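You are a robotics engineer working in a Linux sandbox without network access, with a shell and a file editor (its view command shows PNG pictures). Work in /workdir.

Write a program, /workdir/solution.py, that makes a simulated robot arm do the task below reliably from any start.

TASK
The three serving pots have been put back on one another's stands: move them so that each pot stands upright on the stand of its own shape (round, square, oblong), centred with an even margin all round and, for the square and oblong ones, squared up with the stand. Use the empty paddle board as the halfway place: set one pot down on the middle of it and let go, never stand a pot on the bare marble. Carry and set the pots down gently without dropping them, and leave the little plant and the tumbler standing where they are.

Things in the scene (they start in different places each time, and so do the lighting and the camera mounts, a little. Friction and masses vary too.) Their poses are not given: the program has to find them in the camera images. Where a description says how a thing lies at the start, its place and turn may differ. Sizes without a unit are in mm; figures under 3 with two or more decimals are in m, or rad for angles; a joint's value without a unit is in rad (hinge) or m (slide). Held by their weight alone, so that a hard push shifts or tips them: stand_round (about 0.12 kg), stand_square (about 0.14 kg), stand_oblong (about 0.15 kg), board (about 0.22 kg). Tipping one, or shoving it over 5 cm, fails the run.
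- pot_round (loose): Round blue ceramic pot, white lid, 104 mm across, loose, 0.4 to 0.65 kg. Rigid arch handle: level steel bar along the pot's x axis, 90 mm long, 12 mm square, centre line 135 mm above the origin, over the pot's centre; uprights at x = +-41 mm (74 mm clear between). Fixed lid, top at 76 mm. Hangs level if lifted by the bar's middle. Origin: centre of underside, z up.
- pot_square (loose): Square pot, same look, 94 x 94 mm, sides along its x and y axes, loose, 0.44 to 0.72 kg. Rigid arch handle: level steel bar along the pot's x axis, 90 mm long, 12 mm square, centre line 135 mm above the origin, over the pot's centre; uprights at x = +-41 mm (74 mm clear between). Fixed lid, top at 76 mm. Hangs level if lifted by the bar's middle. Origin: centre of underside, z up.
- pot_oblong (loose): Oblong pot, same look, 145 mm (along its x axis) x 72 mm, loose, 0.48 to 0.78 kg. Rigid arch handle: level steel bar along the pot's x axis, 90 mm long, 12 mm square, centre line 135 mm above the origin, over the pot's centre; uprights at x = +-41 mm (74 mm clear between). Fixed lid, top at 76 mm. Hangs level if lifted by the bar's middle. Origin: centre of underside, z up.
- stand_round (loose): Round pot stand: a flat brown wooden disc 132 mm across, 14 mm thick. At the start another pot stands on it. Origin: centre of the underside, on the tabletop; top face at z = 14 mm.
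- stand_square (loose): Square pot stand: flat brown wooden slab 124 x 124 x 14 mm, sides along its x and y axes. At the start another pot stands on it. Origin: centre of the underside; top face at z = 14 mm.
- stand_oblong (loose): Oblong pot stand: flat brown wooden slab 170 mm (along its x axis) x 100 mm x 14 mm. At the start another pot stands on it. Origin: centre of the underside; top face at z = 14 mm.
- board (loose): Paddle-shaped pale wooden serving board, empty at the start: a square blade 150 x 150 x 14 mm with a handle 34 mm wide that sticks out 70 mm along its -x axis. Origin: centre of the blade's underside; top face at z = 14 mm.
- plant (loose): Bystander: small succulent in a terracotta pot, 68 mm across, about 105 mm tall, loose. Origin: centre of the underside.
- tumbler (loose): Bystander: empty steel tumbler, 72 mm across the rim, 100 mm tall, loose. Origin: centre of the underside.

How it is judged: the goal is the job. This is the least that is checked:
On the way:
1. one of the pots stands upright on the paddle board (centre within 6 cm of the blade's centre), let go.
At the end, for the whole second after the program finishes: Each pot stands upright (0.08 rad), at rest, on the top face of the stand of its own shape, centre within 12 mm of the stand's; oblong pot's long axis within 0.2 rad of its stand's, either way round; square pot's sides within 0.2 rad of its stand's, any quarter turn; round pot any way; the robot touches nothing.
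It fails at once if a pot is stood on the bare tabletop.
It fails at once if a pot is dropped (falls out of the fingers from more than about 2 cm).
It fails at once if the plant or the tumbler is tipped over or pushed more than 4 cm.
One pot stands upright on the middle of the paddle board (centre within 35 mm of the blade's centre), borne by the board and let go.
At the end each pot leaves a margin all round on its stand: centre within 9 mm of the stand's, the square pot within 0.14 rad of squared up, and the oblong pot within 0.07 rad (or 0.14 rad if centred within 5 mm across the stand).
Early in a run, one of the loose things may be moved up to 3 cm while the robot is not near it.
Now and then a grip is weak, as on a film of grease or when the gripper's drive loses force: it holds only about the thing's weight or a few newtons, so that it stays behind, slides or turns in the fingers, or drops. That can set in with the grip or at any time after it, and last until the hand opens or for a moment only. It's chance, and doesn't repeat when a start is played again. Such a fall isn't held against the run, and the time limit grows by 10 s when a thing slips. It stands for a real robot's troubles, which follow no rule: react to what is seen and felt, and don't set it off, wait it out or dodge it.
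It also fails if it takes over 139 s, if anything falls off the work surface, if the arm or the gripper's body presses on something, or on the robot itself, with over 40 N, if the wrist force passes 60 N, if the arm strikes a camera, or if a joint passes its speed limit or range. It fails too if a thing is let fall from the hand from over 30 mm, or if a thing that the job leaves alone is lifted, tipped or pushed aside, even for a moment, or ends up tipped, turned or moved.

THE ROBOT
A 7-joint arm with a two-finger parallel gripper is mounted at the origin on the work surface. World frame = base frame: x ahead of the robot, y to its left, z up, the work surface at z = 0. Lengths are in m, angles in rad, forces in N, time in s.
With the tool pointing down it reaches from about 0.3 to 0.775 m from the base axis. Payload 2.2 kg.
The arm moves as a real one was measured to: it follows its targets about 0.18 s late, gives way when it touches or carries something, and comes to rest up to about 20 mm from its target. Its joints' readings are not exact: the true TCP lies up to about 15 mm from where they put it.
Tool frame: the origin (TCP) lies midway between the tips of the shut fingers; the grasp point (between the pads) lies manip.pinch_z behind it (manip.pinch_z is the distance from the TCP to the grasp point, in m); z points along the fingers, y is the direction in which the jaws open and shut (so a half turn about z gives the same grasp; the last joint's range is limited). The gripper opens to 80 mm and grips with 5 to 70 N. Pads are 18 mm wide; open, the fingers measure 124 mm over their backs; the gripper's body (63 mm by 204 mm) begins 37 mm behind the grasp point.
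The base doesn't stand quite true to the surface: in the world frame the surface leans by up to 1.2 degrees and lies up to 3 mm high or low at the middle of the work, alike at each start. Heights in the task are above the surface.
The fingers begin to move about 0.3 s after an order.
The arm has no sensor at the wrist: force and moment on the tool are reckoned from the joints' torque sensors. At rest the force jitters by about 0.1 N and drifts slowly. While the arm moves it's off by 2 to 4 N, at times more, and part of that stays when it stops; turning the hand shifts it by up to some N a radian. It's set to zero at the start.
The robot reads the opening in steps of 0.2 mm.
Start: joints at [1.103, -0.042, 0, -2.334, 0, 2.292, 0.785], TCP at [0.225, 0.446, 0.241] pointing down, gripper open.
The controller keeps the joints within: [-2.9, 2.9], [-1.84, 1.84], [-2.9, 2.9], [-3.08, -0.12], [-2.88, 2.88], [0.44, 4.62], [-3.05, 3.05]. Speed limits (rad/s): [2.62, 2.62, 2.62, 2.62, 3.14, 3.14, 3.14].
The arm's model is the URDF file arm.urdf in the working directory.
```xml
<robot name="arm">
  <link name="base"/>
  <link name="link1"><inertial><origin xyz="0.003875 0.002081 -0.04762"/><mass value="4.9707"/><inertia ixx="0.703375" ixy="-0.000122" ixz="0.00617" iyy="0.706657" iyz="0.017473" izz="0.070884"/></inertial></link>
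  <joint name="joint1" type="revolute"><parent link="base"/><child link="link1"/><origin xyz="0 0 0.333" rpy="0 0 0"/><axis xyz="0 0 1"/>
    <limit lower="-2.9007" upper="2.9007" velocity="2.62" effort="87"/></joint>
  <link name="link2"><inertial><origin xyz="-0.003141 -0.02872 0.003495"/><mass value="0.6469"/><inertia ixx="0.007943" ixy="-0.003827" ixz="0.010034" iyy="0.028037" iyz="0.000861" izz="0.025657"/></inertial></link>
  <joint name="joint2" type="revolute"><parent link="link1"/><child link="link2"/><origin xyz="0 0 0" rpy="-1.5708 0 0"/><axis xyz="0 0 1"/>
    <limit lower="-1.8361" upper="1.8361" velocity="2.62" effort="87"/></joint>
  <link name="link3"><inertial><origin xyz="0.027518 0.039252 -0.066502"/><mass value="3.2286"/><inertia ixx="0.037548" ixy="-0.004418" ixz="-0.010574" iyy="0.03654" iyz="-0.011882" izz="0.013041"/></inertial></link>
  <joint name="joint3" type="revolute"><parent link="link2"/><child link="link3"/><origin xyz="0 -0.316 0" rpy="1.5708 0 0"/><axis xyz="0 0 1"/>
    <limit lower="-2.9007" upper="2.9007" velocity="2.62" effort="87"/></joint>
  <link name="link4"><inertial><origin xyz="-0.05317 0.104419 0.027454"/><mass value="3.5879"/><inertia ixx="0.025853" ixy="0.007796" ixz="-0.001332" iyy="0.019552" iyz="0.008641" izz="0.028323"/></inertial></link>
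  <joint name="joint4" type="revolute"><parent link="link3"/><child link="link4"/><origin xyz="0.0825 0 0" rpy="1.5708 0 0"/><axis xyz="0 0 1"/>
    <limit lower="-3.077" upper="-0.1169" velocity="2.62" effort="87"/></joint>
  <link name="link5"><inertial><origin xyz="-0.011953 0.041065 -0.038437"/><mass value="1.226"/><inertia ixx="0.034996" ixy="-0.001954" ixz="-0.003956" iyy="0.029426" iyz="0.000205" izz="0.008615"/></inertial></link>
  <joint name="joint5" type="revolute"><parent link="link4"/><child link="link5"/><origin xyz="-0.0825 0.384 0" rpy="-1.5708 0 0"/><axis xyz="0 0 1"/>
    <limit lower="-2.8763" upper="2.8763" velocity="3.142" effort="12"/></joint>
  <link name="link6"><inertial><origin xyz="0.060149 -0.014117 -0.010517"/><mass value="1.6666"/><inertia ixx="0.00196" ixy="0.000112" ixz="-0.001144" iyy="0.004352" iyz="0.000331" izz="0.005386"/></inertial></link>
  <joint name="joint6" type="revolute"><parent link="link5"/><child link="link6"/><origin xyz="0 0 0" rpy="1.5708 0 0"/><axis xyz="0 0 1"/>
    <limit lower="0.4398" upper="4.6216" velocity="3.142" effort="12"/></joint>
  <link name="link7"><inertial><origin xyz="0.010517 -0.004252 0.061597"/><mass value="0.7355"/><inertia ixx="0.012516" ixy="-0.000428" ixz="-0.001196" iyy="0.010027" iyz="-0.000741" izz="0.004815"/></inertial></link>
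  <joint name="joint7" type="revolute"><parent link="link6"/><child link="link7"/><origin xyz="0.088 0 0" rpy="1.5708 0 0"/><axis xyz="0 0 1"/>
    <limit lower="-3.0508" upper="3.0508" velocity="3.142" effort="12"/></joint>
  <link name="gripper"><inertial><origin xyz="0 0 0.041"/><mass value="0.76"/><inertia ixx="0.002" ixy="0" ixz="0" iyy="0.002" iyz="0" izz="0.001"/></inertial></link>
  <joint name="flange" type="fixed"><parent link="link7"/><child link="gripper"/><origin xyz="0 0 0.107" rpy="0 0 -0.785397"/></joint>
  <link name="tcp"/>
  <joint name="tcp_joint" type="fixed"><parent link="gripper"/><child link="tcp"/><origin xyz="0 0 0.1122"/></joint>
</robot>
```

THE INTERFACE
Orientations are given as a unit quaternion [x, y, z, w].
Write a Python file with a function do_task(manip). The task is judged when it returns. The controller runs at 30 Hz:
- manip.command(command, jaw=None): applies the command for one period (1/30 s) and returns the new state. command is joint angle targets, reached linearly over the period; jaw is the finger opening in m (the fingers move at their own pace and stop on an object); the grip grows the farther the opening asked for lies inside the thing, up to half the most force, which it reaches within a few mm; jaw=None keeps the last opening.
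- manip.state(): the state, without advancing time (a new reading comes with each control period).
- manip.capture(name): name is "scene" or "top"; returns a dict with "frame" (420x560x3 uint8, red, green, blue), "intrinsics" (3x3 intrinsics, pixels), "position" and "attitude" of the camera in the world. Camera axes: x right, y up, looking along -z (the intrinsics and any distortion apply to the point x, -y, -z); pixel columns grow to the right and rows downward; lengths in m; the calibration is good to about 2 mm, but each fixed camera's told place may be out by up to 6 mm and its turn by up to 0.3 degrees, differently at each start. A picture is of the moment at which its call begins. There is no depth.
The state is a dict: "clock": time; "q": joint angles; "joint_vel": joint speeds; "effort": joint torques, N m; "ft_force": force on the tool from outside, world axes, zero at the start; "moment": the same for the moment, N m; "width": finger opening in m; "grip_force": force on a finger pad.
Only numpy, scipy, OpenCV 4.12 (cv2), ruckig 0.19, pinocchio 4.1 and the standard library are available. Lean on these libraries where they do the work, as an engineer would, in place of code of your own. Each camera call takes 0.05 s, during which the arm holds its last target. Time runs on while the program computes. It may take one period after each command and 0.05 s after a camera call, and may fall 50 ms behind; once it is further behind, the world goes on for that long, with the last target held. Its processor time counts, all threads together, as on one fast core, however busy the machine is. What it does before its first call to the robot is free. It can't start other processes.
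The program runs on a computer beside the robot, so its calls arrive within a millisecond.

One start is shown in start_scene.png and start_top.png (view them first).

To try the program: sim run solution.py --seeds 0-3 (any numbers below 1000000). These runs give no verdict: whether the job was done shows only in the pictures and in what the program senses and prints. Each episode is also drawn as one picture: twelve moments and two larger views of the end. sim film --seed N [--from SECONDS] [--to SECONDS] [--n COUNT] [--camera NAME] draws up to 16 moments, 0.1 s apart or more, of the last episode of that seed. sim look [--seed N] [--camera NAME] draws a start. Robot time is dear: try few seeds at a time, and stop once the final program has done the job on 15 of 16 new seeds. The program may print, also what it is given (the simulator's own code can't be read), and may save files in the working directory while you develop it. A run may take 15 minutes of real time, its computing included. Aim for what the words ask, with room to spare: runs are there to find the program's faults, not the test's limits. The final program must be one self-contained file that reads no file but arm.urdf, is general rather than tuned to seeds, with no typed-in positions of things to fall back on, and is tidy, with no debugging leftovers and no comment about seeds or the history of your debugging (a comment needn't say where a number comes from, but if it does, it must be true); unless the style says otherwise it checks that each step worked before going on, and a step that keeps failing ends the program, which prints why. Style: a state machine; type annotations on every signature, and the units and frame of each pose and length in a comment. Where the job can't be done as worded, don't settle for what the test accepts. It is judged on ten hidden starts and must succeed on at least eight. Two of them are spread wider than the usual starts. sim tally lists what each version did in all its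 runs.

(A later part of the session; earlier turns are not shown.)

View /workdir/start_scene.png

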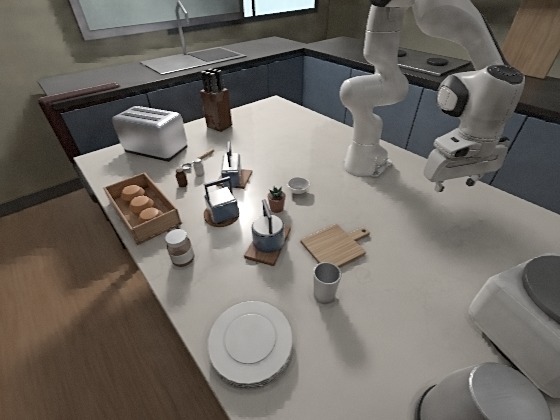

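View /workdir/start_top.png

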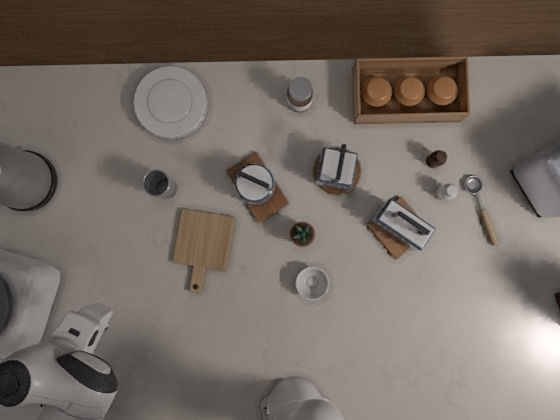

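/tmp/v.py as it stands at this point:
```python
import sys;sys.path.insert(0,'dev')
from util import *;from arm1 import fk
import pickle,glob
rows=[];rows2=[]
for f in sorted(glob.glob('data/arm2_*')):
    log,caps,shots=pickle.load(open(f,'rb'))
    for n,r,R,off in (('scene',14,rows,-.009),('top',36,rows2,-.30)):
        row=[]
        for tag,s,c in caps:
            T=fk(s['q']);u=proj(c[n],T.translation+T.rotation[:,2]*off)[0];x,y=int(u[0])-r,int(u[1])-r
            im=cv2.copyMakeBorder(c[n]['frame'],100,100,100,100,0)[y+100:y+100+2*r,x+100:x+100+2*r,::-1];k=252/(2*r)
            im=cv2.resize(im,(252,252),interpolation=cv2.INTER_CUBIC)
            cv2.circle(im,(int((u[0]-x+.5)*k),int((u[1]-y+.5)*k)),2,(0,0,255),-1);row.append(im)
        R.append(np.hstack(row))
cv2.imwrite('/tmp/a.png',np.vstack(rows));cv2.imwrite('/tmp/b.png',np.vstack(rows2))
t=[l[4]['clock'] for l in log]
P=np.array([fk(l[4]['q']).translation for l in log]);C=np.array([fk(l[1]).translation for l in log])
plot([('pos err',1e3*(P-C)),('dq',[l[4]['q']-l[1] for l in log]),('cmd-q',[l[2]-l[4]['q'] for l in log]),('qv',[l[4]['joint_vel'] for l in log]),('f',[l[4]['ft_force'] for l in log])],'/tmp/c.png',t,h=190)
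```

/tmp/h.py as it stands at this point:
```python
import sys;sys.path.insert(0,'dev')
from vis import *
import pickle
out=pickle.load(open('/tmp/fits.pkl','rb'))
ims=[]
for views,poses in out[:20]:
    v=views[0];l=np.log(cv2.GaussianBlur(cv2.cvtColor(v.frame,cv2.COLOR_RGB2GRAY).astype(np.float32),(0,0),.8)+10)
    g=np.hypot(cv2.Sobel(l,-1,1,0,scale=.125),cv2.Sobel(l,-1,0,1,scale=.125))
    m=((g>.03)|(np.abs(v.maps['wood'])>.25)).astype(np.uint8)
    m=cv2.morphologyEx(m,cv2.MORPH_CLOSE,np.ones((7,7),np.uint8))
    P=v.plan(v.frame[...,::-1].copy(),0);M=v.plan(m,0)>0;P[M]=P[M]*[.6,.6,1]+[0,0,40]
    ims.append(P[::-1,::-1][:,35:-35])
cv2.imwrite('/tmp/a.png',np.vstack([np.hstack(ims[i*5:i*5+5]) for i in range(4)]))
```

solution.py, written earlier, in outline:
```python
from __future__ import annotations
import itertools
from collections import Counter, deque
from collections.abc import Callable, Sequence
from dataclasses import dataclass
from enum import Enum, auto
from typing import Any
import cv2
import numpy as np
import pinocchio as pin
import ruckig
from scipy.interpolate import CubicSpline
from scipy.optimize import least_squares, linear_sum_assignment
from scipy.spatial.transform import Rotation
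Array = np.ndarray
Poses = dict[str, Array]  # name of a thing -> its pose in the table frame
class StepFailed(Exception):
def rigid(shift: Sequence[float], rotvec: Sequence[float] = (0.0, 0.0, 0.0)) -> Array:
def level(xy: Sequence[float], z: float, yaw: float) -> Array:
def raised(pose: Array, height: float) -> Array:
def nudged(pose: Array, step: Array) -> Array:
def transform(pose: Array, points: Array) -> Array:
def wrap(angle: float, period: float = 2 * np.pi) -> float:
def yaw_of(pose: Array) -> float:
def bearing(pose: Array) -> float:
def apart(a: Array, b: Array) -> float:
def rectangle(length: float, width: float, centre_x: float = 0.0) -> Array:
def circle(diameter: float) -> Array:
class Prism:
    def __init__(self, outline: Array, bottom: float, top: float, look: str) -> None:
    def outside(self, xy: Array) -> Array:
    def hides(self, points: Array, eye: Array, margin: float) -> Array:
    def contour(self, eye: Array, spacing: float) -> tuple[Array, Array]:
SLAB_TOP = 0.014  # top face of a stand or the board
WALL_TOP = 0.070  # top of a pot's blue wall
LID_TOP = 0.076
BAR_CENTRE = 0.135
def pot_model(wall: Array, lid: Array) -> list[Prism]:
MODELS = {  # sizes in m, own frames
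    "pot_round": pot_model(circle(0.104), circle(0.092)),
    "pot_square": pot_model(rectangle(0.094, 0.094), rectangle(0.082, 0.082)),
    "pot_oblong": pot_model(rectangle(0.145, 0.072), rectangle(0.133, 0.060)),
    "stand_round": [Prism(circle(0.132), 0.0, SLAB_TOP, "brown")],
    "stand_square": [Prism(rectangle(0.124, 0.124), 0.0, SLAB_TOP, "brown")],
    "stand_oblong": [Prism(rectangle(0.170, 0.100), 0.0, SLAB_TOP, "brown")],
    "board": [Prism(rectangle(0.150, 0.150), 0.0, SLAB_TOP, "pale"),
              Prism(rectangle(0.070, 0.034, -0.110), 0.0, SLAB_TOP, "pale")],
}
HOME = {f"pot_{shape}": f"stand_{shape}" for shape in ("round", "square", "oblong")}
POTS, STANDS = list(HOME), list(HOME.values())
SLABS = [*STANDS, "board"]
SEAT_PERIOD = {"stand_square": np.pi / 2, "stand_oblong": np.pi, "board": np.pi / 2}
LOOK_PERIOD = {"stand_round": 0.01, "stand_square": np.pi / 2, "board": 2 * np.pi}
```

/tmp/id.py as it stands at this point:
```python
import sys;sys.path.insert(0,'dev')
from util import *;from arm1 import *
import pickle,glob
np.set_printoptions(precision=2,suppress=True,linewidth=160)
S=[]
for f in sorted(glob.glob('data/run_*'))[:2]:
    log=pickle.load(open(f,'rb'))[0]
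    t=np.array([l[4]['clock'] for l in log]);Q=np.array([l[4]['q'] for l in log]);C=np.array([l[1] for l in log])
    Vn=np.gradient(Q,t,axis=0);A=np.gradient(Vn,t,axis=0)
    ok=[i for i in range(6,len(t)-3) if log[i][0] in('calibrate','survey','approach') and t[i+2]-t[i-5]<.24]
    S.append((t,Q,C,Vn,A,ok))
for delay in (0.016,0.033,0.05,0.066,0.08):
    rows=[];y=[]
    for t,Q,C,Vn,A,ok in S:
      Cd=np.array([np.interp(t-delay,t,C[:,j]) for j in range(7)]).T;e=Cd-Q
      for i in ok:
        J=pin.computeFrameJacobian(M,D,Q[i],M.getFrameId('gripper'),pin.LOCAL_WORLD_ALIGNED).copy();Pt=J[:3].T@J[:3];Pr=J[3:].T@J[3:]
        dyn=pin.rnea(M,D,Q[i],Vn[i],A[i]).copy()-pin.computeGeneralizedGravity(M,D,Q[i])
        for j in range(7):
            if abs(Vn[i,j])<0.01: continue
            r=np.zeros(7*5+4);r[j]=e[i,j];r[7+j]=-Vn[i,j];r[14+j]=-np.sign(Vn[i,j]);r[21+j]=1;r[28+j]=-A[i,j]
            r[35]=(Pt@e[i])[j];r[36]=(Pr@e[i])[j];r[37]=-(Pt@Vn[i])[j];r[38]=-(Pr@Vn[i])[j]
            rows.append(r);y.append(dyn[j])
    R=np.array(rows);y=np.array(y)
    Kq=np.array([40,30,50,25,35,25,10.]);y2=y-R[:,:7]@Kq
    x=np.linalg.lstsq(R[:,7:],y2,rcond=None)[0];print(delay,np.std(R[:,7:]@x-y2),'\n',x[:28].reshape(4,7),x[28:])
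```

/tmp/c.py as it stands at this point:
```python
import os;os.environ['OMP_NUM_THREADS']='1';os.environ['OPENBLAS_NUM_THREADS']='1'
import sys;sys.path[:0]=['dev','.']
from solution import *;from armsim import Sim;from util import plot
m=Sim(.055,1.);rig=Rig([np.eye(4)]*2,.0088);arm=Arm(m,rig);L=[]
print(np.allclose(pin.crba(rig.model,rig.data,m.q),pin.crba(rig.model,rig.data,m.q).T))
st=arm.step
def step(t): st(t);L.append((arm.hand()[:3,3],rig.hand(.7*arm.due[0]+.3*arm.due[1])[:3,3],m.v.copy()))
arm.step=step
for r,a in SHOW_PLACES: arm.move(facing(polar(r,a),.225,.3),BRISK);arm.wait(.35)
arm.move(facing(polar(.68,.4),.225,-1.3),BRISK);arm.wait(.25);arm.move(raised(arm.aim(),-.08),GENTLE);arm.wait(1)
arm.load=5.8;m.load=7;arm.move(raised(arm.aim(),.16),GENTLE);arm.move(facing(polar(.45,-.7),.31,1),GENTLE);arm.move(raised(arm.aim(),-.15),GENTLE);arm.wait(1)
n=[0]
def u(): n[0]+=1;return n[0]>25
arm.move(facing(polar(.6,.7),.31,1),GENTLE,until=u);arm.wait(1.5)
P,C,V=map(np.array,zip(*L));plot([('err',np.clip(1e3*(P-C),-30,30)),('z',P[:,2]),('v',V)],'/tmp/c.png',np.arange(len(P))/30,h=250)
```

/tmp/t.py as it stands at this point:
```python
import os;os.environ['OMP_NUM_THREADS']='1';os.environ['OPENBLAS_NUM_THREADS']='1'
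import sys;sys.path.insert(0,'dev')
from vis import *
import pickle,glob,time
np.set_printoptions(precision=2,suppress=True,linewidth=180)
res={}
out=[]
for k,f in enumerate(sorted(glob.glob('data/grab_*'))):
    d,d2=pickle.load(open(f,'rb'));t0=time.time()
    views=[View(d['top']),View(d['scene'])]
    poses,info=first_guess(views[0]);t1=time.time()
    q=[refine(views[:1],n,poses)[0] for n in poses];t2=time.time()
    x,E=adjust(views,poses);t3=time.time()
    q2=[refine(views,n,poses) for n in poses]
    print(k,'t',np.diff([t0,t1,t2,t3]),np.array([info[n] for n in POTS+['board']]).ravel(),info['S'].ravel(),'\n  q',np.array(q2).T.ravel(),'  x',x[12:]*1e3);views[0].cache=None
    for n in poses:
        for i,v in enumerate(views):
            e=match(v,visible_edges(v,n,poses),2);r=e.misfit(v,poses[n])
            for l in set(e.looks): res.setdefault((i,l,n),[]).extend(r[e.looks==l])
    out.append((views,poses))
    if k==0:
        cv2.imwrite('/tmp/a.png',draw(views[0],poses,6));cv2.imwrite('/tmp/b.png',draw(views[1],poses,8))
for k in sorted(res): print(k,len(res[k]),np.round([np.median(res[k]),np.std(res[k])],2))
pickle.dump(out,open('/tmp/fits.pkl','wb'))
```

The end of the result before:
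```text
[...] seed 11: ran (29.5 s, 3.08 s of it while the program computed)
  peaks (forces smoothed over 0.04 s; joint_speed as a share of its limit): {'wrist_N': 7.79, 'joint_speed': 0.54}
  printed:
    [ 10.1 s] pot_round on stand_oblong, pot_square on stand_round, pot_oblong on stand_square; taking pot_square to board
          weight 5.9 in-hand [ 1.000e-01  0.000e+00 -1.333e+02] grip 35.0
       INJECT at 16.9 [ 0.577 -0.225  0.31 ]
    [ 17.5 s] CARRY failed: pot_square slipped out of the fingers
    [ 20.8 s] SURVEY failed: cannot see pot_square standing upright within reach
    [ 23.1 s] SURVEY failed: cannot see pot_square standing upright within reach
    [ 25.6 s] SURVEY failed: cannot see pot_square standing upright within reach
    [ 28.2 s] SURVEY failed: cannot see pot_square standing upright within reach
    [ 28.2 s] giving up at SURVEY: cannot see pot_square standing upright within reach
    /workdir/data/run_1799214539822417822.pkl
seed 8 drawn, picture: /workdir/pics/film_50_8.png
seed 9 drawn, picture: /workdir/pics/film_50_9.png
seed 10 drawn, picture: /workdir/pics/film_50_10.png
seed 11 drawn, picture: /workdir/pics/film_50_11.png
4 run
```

```bash
cd /workdir; cat > /tmp/v.py <<'E'
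import pickle,cv2,numpy as np,sys
rows=[]
for f in sys.argv[1:]:
    sv=pickle.load(open(f,'rb'))[1];sh=sv[1][1]
    rows.append(np.hstack([cv2.resize(sh['top']['frame'][70:300,110:450,::-1],None,fx=2.4,fy=2.4,interpolation=cv2.INTER_CUBIC),cv2.resize(sh['scene']['frame'][130:314,130:402,::-1],None,fx=3,fy=3,interpolation=cv2.INTER_CUBIC)]))
cv2.imwrite('/tmp/a.png',np.vstack(rows))
E
python3 /tmp/v.py data/run_1799214539328942959.pkl data/run_1799214539325312696.pkl data/run_1799214539822417822.pkl; sim film --seed 10 --from 16.2 --to 17.7 --n 16
```

View /tmp/a.png

```text
picture: /workdir/pics/part_0_10.png
```

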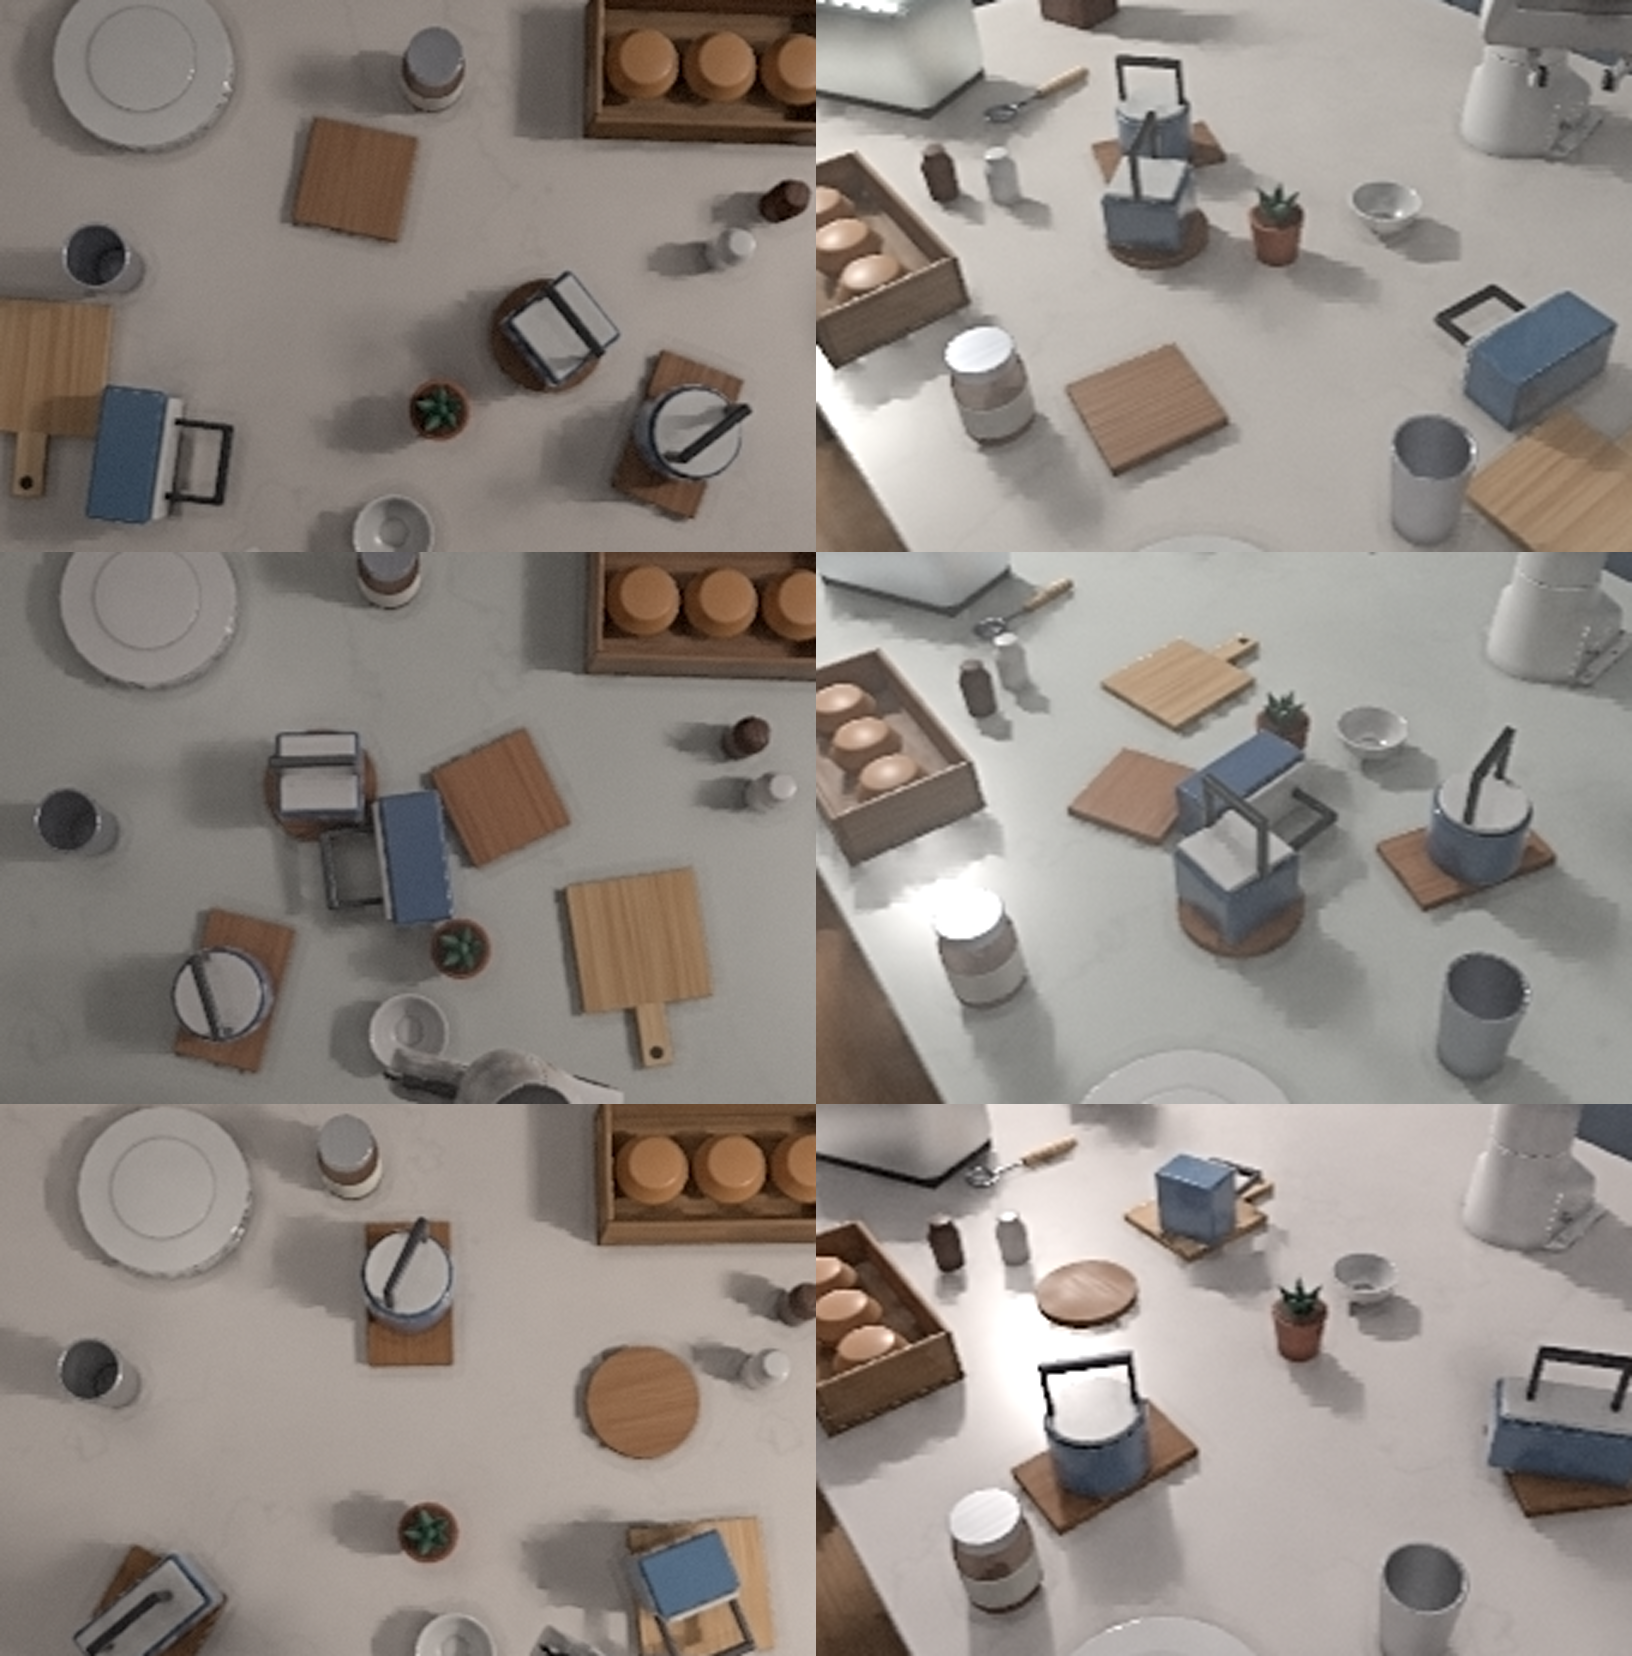

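```bash
cd /workdir; sim tally; cat > /tmp/v.py <<'E'
import sys;sys.path[:0]=['dev','.']
from solution import *
import pickle,glob
np.set_printoptions(precision=1,suppress=True,linewidth=180)
for f in sorted(glob.glob('data/run_*'))[:8]:
    log,sv,vals,told=pickle.load(open(f,'rb'))
    h=[l[4] for l in log if l[0] in('lift','carry','set_down')]
    print(f[-10:],'grip',min(s['grip_force'] for s in h),'w',np.array([min(s['width'] for s in h),max(s['width'] for s in h)])*1e3)
    for s in STANDS:
        P=[p[s] for _,_,p in sv];bare=[i for i,(_,_,p) in enumerate(sv) if all(resting_on(q,p)!=s for q in POTS)][0]
        print('   ',s,bare,[np.r_[(p[:2,3]-P[bare][:2,3])*1e3,wrap(yaw_of(p)-yaw_of(P[bare]),np.pi/2)*100*(s!='stand_round')] for p in P].__repr__().replace('array',''))
E
python3 /tmp/v.py
```

```text
version 1, dev/grab.py: 30 runs, on seeds 0-29; peak wrist force 0 N, highest fall 0 mm, largest shift of a thing to be left alone 0 mm
version 2, dev/arm1.py: 2 runs, on seeds 0-1; peak wrist force 1 N, highest fall 0 mm, largest shift of a thing to be left alone 0 mm
version 3, dev/arm2.py: 6 runs, on seeds 0-5; peak wrist force 5 N, highest fall 0 mm, largest shift of a thing to be left alone 0 mm
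version 4, dev/logged.py: 2 runs, on seeds 0-1; peak wrist force 9 N, highest fall 0 mm, largest shift of a thing to be left alone 0 mm
version 5, dev/logged.py: 6 runs, on seeds 2-7; peak wrist force 9 N, highest fall 0 mm, largest shift of a thing to be left alone 0 mm
version 6, dev/droptest.py: 4 runs, on seeds 8-11; peak wrist force 8 N, highest fall 139 mm, largest shift of a thing to be left alone 3 mm
The program as it stands hasn't run.
506454.pkl grip 34.991945028305054 w [11.8 11.8]
    stand_round 1 [([-0.6,  1.2,  0. ]), ([0., 0., 0.]), ([ 0.1,  1.2, -0. ]), ([-0. ,  1.4,  0. ]), ([0.3, 1.3, 0. ])]
    stand_square 3 [([-0.4, -0.2,  0.7]), ([-1. , -0.4, -0.5]), ([-0.7, -0.4,  0.4]), ([0., 0., 0.]), ([ 0.5, -0.8, -0.3])]
    stand_oblong 2 [([-0.1, -0.4, -0.7]), ([-0.3, -0.4, -0. ]), ([0., 0., 0.]), ([-0.2,  0.1, -0.1]), ([-0.4, -0.2,  0.1])]
888630.pkl grip 34.983420968055725 w [11.8 11.8]
    stand_round 3 [([ 0.8, -0.5,  0. ]), ([ 0.5, -0.8,  0. ]), ([ 0.8, -1. ,  0. ]), ([0., 0., 0.]), ([ 0.4, -0.2,  0. ])]
    stand_square 2 [([-0.2, -0.8, -0.1]), ([-0.1, -0.3,  0.6]), ([0., 0., 0.]), ([ 0.3, -0.3,  0.2]), ([ 0.5, -0. , -0.4])]
    stand_oblong 1 [([ 0.3, -0.4,  0.7]), ([0., 0., 0.]), ([ 0.5, -0.9,  0.2]), ([ 0.1, -0.9, -0.4]), ([ 0.3, -0.9, -0. ])]
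175603.pkl grip 34.98261630535126 w [11.8 11.8]
    stand_round 3 [([ 0.3, -0.4, -0. ]), ([ 0.4, -0.2,  0. ]), ([ 0.3, -0.3,  0. ]), ([0., 0., 0.]), ([1.1, 0.6, 0. ])]
    stand_square 2 [([-0.2, -0. ,  0.1]), ([-0.2, -0.4, -0.3]), ([0., 0., 0.]), ([ 1.5, -1.2, -0.6]), ([ 0.8, -1.1,  0.3])]
    stand_oblong 1 [([-0. , -0.7,  0.1]), ([0., 0., 0.]), ([-0.7, -2.3, -0.1]), ([-0.9, -1.6,  0.2]), ([-0.7, -2.2,  0.5])]
791822.pkl grip 34.993157386779785 w [11.8 11.8]
    stand_round 1 [([0.1, 0.1, 0. ]), ([0., 0., 0.]), ([-0.1,  0.3, -0. ]), ([-0.6,  0.7, -0. ]), ([-0.6,  1. , -0. ])]
    stand_square 3 [([-0. , -1.2,  0.2]), ([ 1. , -1.4, -0.2]), ([ 0.5, -1.6,  0.4]), ([0., 0., 0.]), ([ 1. , -0.4, -0.3])]
    stand_oblong 2 [([ 0.1, -0.4, -0.1]), ([ 0.1, -0.3, -0.4]), ([0., 0., 0.]), ([ 0. , -1.5, -0.3]), ([ 0.1, -1.4, -1. ])]
249273.pkl grip 34.96267318725586 w [11.8 11.8]
    stand_round 3 [([-0.6, -3. , -0. ]), ([-0.7, -1.9, -0. ]), ([-0.5, -2.5, -0. ]), ([0., 0., 0.]), ([-0.4, -2.1,  0. ])]
    stand_square 2 [([ 0.3, -0.4,  0.8]), ([-0.2, -0.5, -0.8]), ([0., 0., 0.]), ([ 0.7, -0.6, -0.6]), ([ 1.1, -0.6, -0.9])]
    stand_oblong 1 [([-0.4, -0.7, -0. ]), ([0., 0., 0.]), ([-0.3, -0.1,  0.3]), ([-0.3, -0.3,  0.3]), ([-0.3,  0.1, -0.1])]
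503417.pkl grip 34.99729871749878 w [11.8 11.8]
    stand_round 3 [([ 0.5, -0.6, -0. ]), ([ 0.3, -0.7, -0. ]), ([ 0.2, -0.8, -0. ]), ([0., 0., 0.]), ([ 0.7,  0.2, -0. ])]
    stand_square 2 [([-0.4, -1.3, -0.7]), ([-0.1, -1.3, -0.1]), ([0., 0., 0.]), ([ 0.7, -0.7,  0.4]), ([ 0.6, -0.5,  0.5])]
    stand_oblong 1 [([ 0.1, -0.3,  0.3]), ([0., 0., 0.]), ([-0.1, -0.5,  0.4]), ([ 0.5, -0.7, -0. ]), ([ 0.5, -1. , -0.2])]
510840.pkl grip 34.95185315608978 w [11.8 11.8]
    stand_round 2 [([ 1. , -0.5,  0. ]), ([ 0.9, -0.8, -0. ]), ([0., 0., 0.]), ([ 1.1, -0.7, -0. ]), ([ 1.1, -0.8, -0. ])]
    stand_square 1 [([ 0.5, -0.3, -0.5]), ([0., 0., 0.]), ([ 0.6, -0.3, -0.4]), ([ 0.8, -0.7, -0.1]), ([ 0.7, -0.1,  0.3])]
    stand_oblong 3 [([-0.1,  0.2,  0.5]), ([0.1, 0.2, 0.7]), ([0.2, 0.2, 0. ]), ([0., 0., 0.]), ([ 0.2,  0.3, -0.3])]
069652.pkl grip 34.98733699321747 w [11.8 11.8]
    stand_round 3 [([-1.2, -2.7,  0. ]), ([-1.1, -2.4,  0. ]), ([-1.2, -2.9,  0. ]), ([0., 0., 0.]), ([ 1.2, -1.7,  0. ])]
    stand_square 2 [([ 0.2, -0.4, -0.1]), ([-0.2, -0.4,  0.9]), ([0., 0., 0.]), ([ 1.1, -0.5,  0.2]), ([ 1.7, -0.6,  0.7])]
    stand_oblong 1 [([-0.7, -0.8, -0.5]), ([0., 0., 0.]), ([ 0.2,  0.8, -0.5]), ([ 0. ,  0.8, -0.8]), ([ 0.2,  1. , -0.5])]
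```

```bash
cd /workdir; cat > /tmp/prep.py <<'E'
import os;os.environ['OMP_NUM_THREADS']='1';os.environ['OPENBLAS_NUM_THREADS']='1'
import sys;sys.path[:0]=['dev','.']
import solution as S;from solution import *
import pickle,glob
out=[]
for f in sorted(glob.glob('data/grab_*')):
    shots,_=pickle.load(open(f,'rb'));rig=Rig([told_pose(shots[n]) for n in CAMERAS],.0088)
    views=[View(shots[n],p) for n,p in zip(CAMERAS,rig.cameras)];poses=first_sight(views[0])
    try: adjust(rig,views,poses,[])
    except ValueError: pass
    out.append((shots,rig.cameras,poses));print(min(round(agreement(views[0],n,poses),2) for n in POTS),min(round(agreement(views[0],n,poses),2) for n in SLABS),[resting_on(p,poses) for p in POTS])
pickle.dump(out,open('/tmp/starts.pkl','wb'))
E
python3 /tmp/prep.py | sort | uniq | sed -n '1,40p'
cat > /tmp/h.py <<'E'
import sys;sys.path[:0]=['dev','.']
from solution import *
import pickle
def slopes(view):
    shade=view.plan(np.log(cv2.GaussianBlur(view.grey,(0,0),.7)+10),0.)
    return np.dstack([cv2.Sobel(shade,-1,0,1),cv2.Sobel(shade,-1,1,0)])/8
def clutter(views):
    top=views[0];a,b=map(slopes,views)
    steep=np.linalg.norm(a,axis=-1)>.025
    sm=lambda x:cv2.GaussianBlur(x,(0,0),2.)
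    a,b=(cv2.GaussianBlur(x,(0,0),1.2) for x in (a,b))
    alike=sm((a*b).sum(-1))/np.sqrt(sm((a*a).sum(-1))*sm((b*b).sum(-1))+1e-12)
    col=np.abs(top.plan(top.maps['brown'],0))>.25
    return (steep&(alike<.75))|col,steep
if __name__=='__main__':
  ims=[]
  for shots,cams,poses in pickle.load(open('/tmp/starts.pkl','rb'))[int(sys.argv[1]):][:12]:
    views=[View(shots[n],p) for n,p in zip(CAMERAS,cams)];M,st=clutter(views)
    P=views[0].plan(shots['top']['frame'][...,::-1].copy(),0);P[st&~M]=P[st&~M]*[.6,1,.6]+[0,30,0];P[M]=P[M]*[.5,.5,1]+[0,0,60]
    ims.append(cv2.resize(P[::-1,::-1][:-20,45:-45],None,fx=1.7,fy=1.7,interpolation=cv2.INTER_NEAREST))
  cv2.imwrite('/tmp/a.png',np.vstack([np.hstack(ims[i*3:i*3+3]) for i in range(4)]))
E
python3 /tmp/h.py 0
```

View /tmp/a.png

```text
0.77 0.94 ['stand_oblong', 'stand_round', 'stand_square']
0.8 0.83 ['stand_oblong', 'stand_round', 'stand_square']
0.81 0.87 ['stand_oblong', 'stand_round', 'stand_square']
0.82 0.95 ['stand_oblong', 'stand_round', 'stand_square']
0.83 0.68 ['stand_oblong', 'stand_round', 'stand_square']
0.83 0.93 ['stand_oblong', 'stand_round', 'stand_square']
0.85 0.65 ['stand_oblong', 'stand_round', 'stand_square']
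0.85 0.98 ['stand_oblong', 'stand_round', 'stand_square']
0.86 0.71 ['stand_oblong', 'stand_round', 'stand_square']
0.86 0.84 ['stand_oblong', 'stand_round', 'stand_square']
0.86 0.91 ['stand_oblong', 'stand_round', 'stand_square']
0.86 0.93 ['stand_oblong', 'stand_round', 'stand_square']
0.87 0.86 ['stand_oblong', 'stand_round', 'stand_square']
0.87 0.89 ['stand_oblong', 'stand_round', 'stand_square']
0.88 0.79 ['stand_oblong', 'stand_round', 'stand_square']
0.88 0.91 ['stand_oblong', 'stand_round', 'stand_square']
0.88 0.92 ['stand_oblong', 'stand_round', 'stand_square']
0.88 0.94 ['stand_oblong', 'stand_round', 'stand_square']
0.89 0.77 ['stand_oblong', 'stand_round', 'stand_square']
0.89 0.91 ['stand_oblong', 'stand_round', 'stand_square']
0.89 0.94 ['stand_oblong', 'stand_round', 'stand_square']
0.89 0.95 ['stand_oblong', 'stand_round', 'stand_square']
0.9 0.83 ['stand_oblong', 'stand_round', 'stand_square']
0.9 0.89 ['stand_oblong', 'stand_round', 'stand_square']
0.9 0.92 ['stand_oblong', 'stand_round', 'stand_square']
0.9 0.93 ['stand_oblong', 'stand_round', 'stand_square']
0.92 0.84 ['stand_oblong', 'stand_round', 'stand_square']
0.92 0.85 ['stand_oblong', 'stand_round', 'stand_square']
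0.92 0.89 ['stand_oblong', 'stand_round', 'stand_square']
0.92 0.9 ['stand_oblong', 'stand_round', 'stand_square']
```

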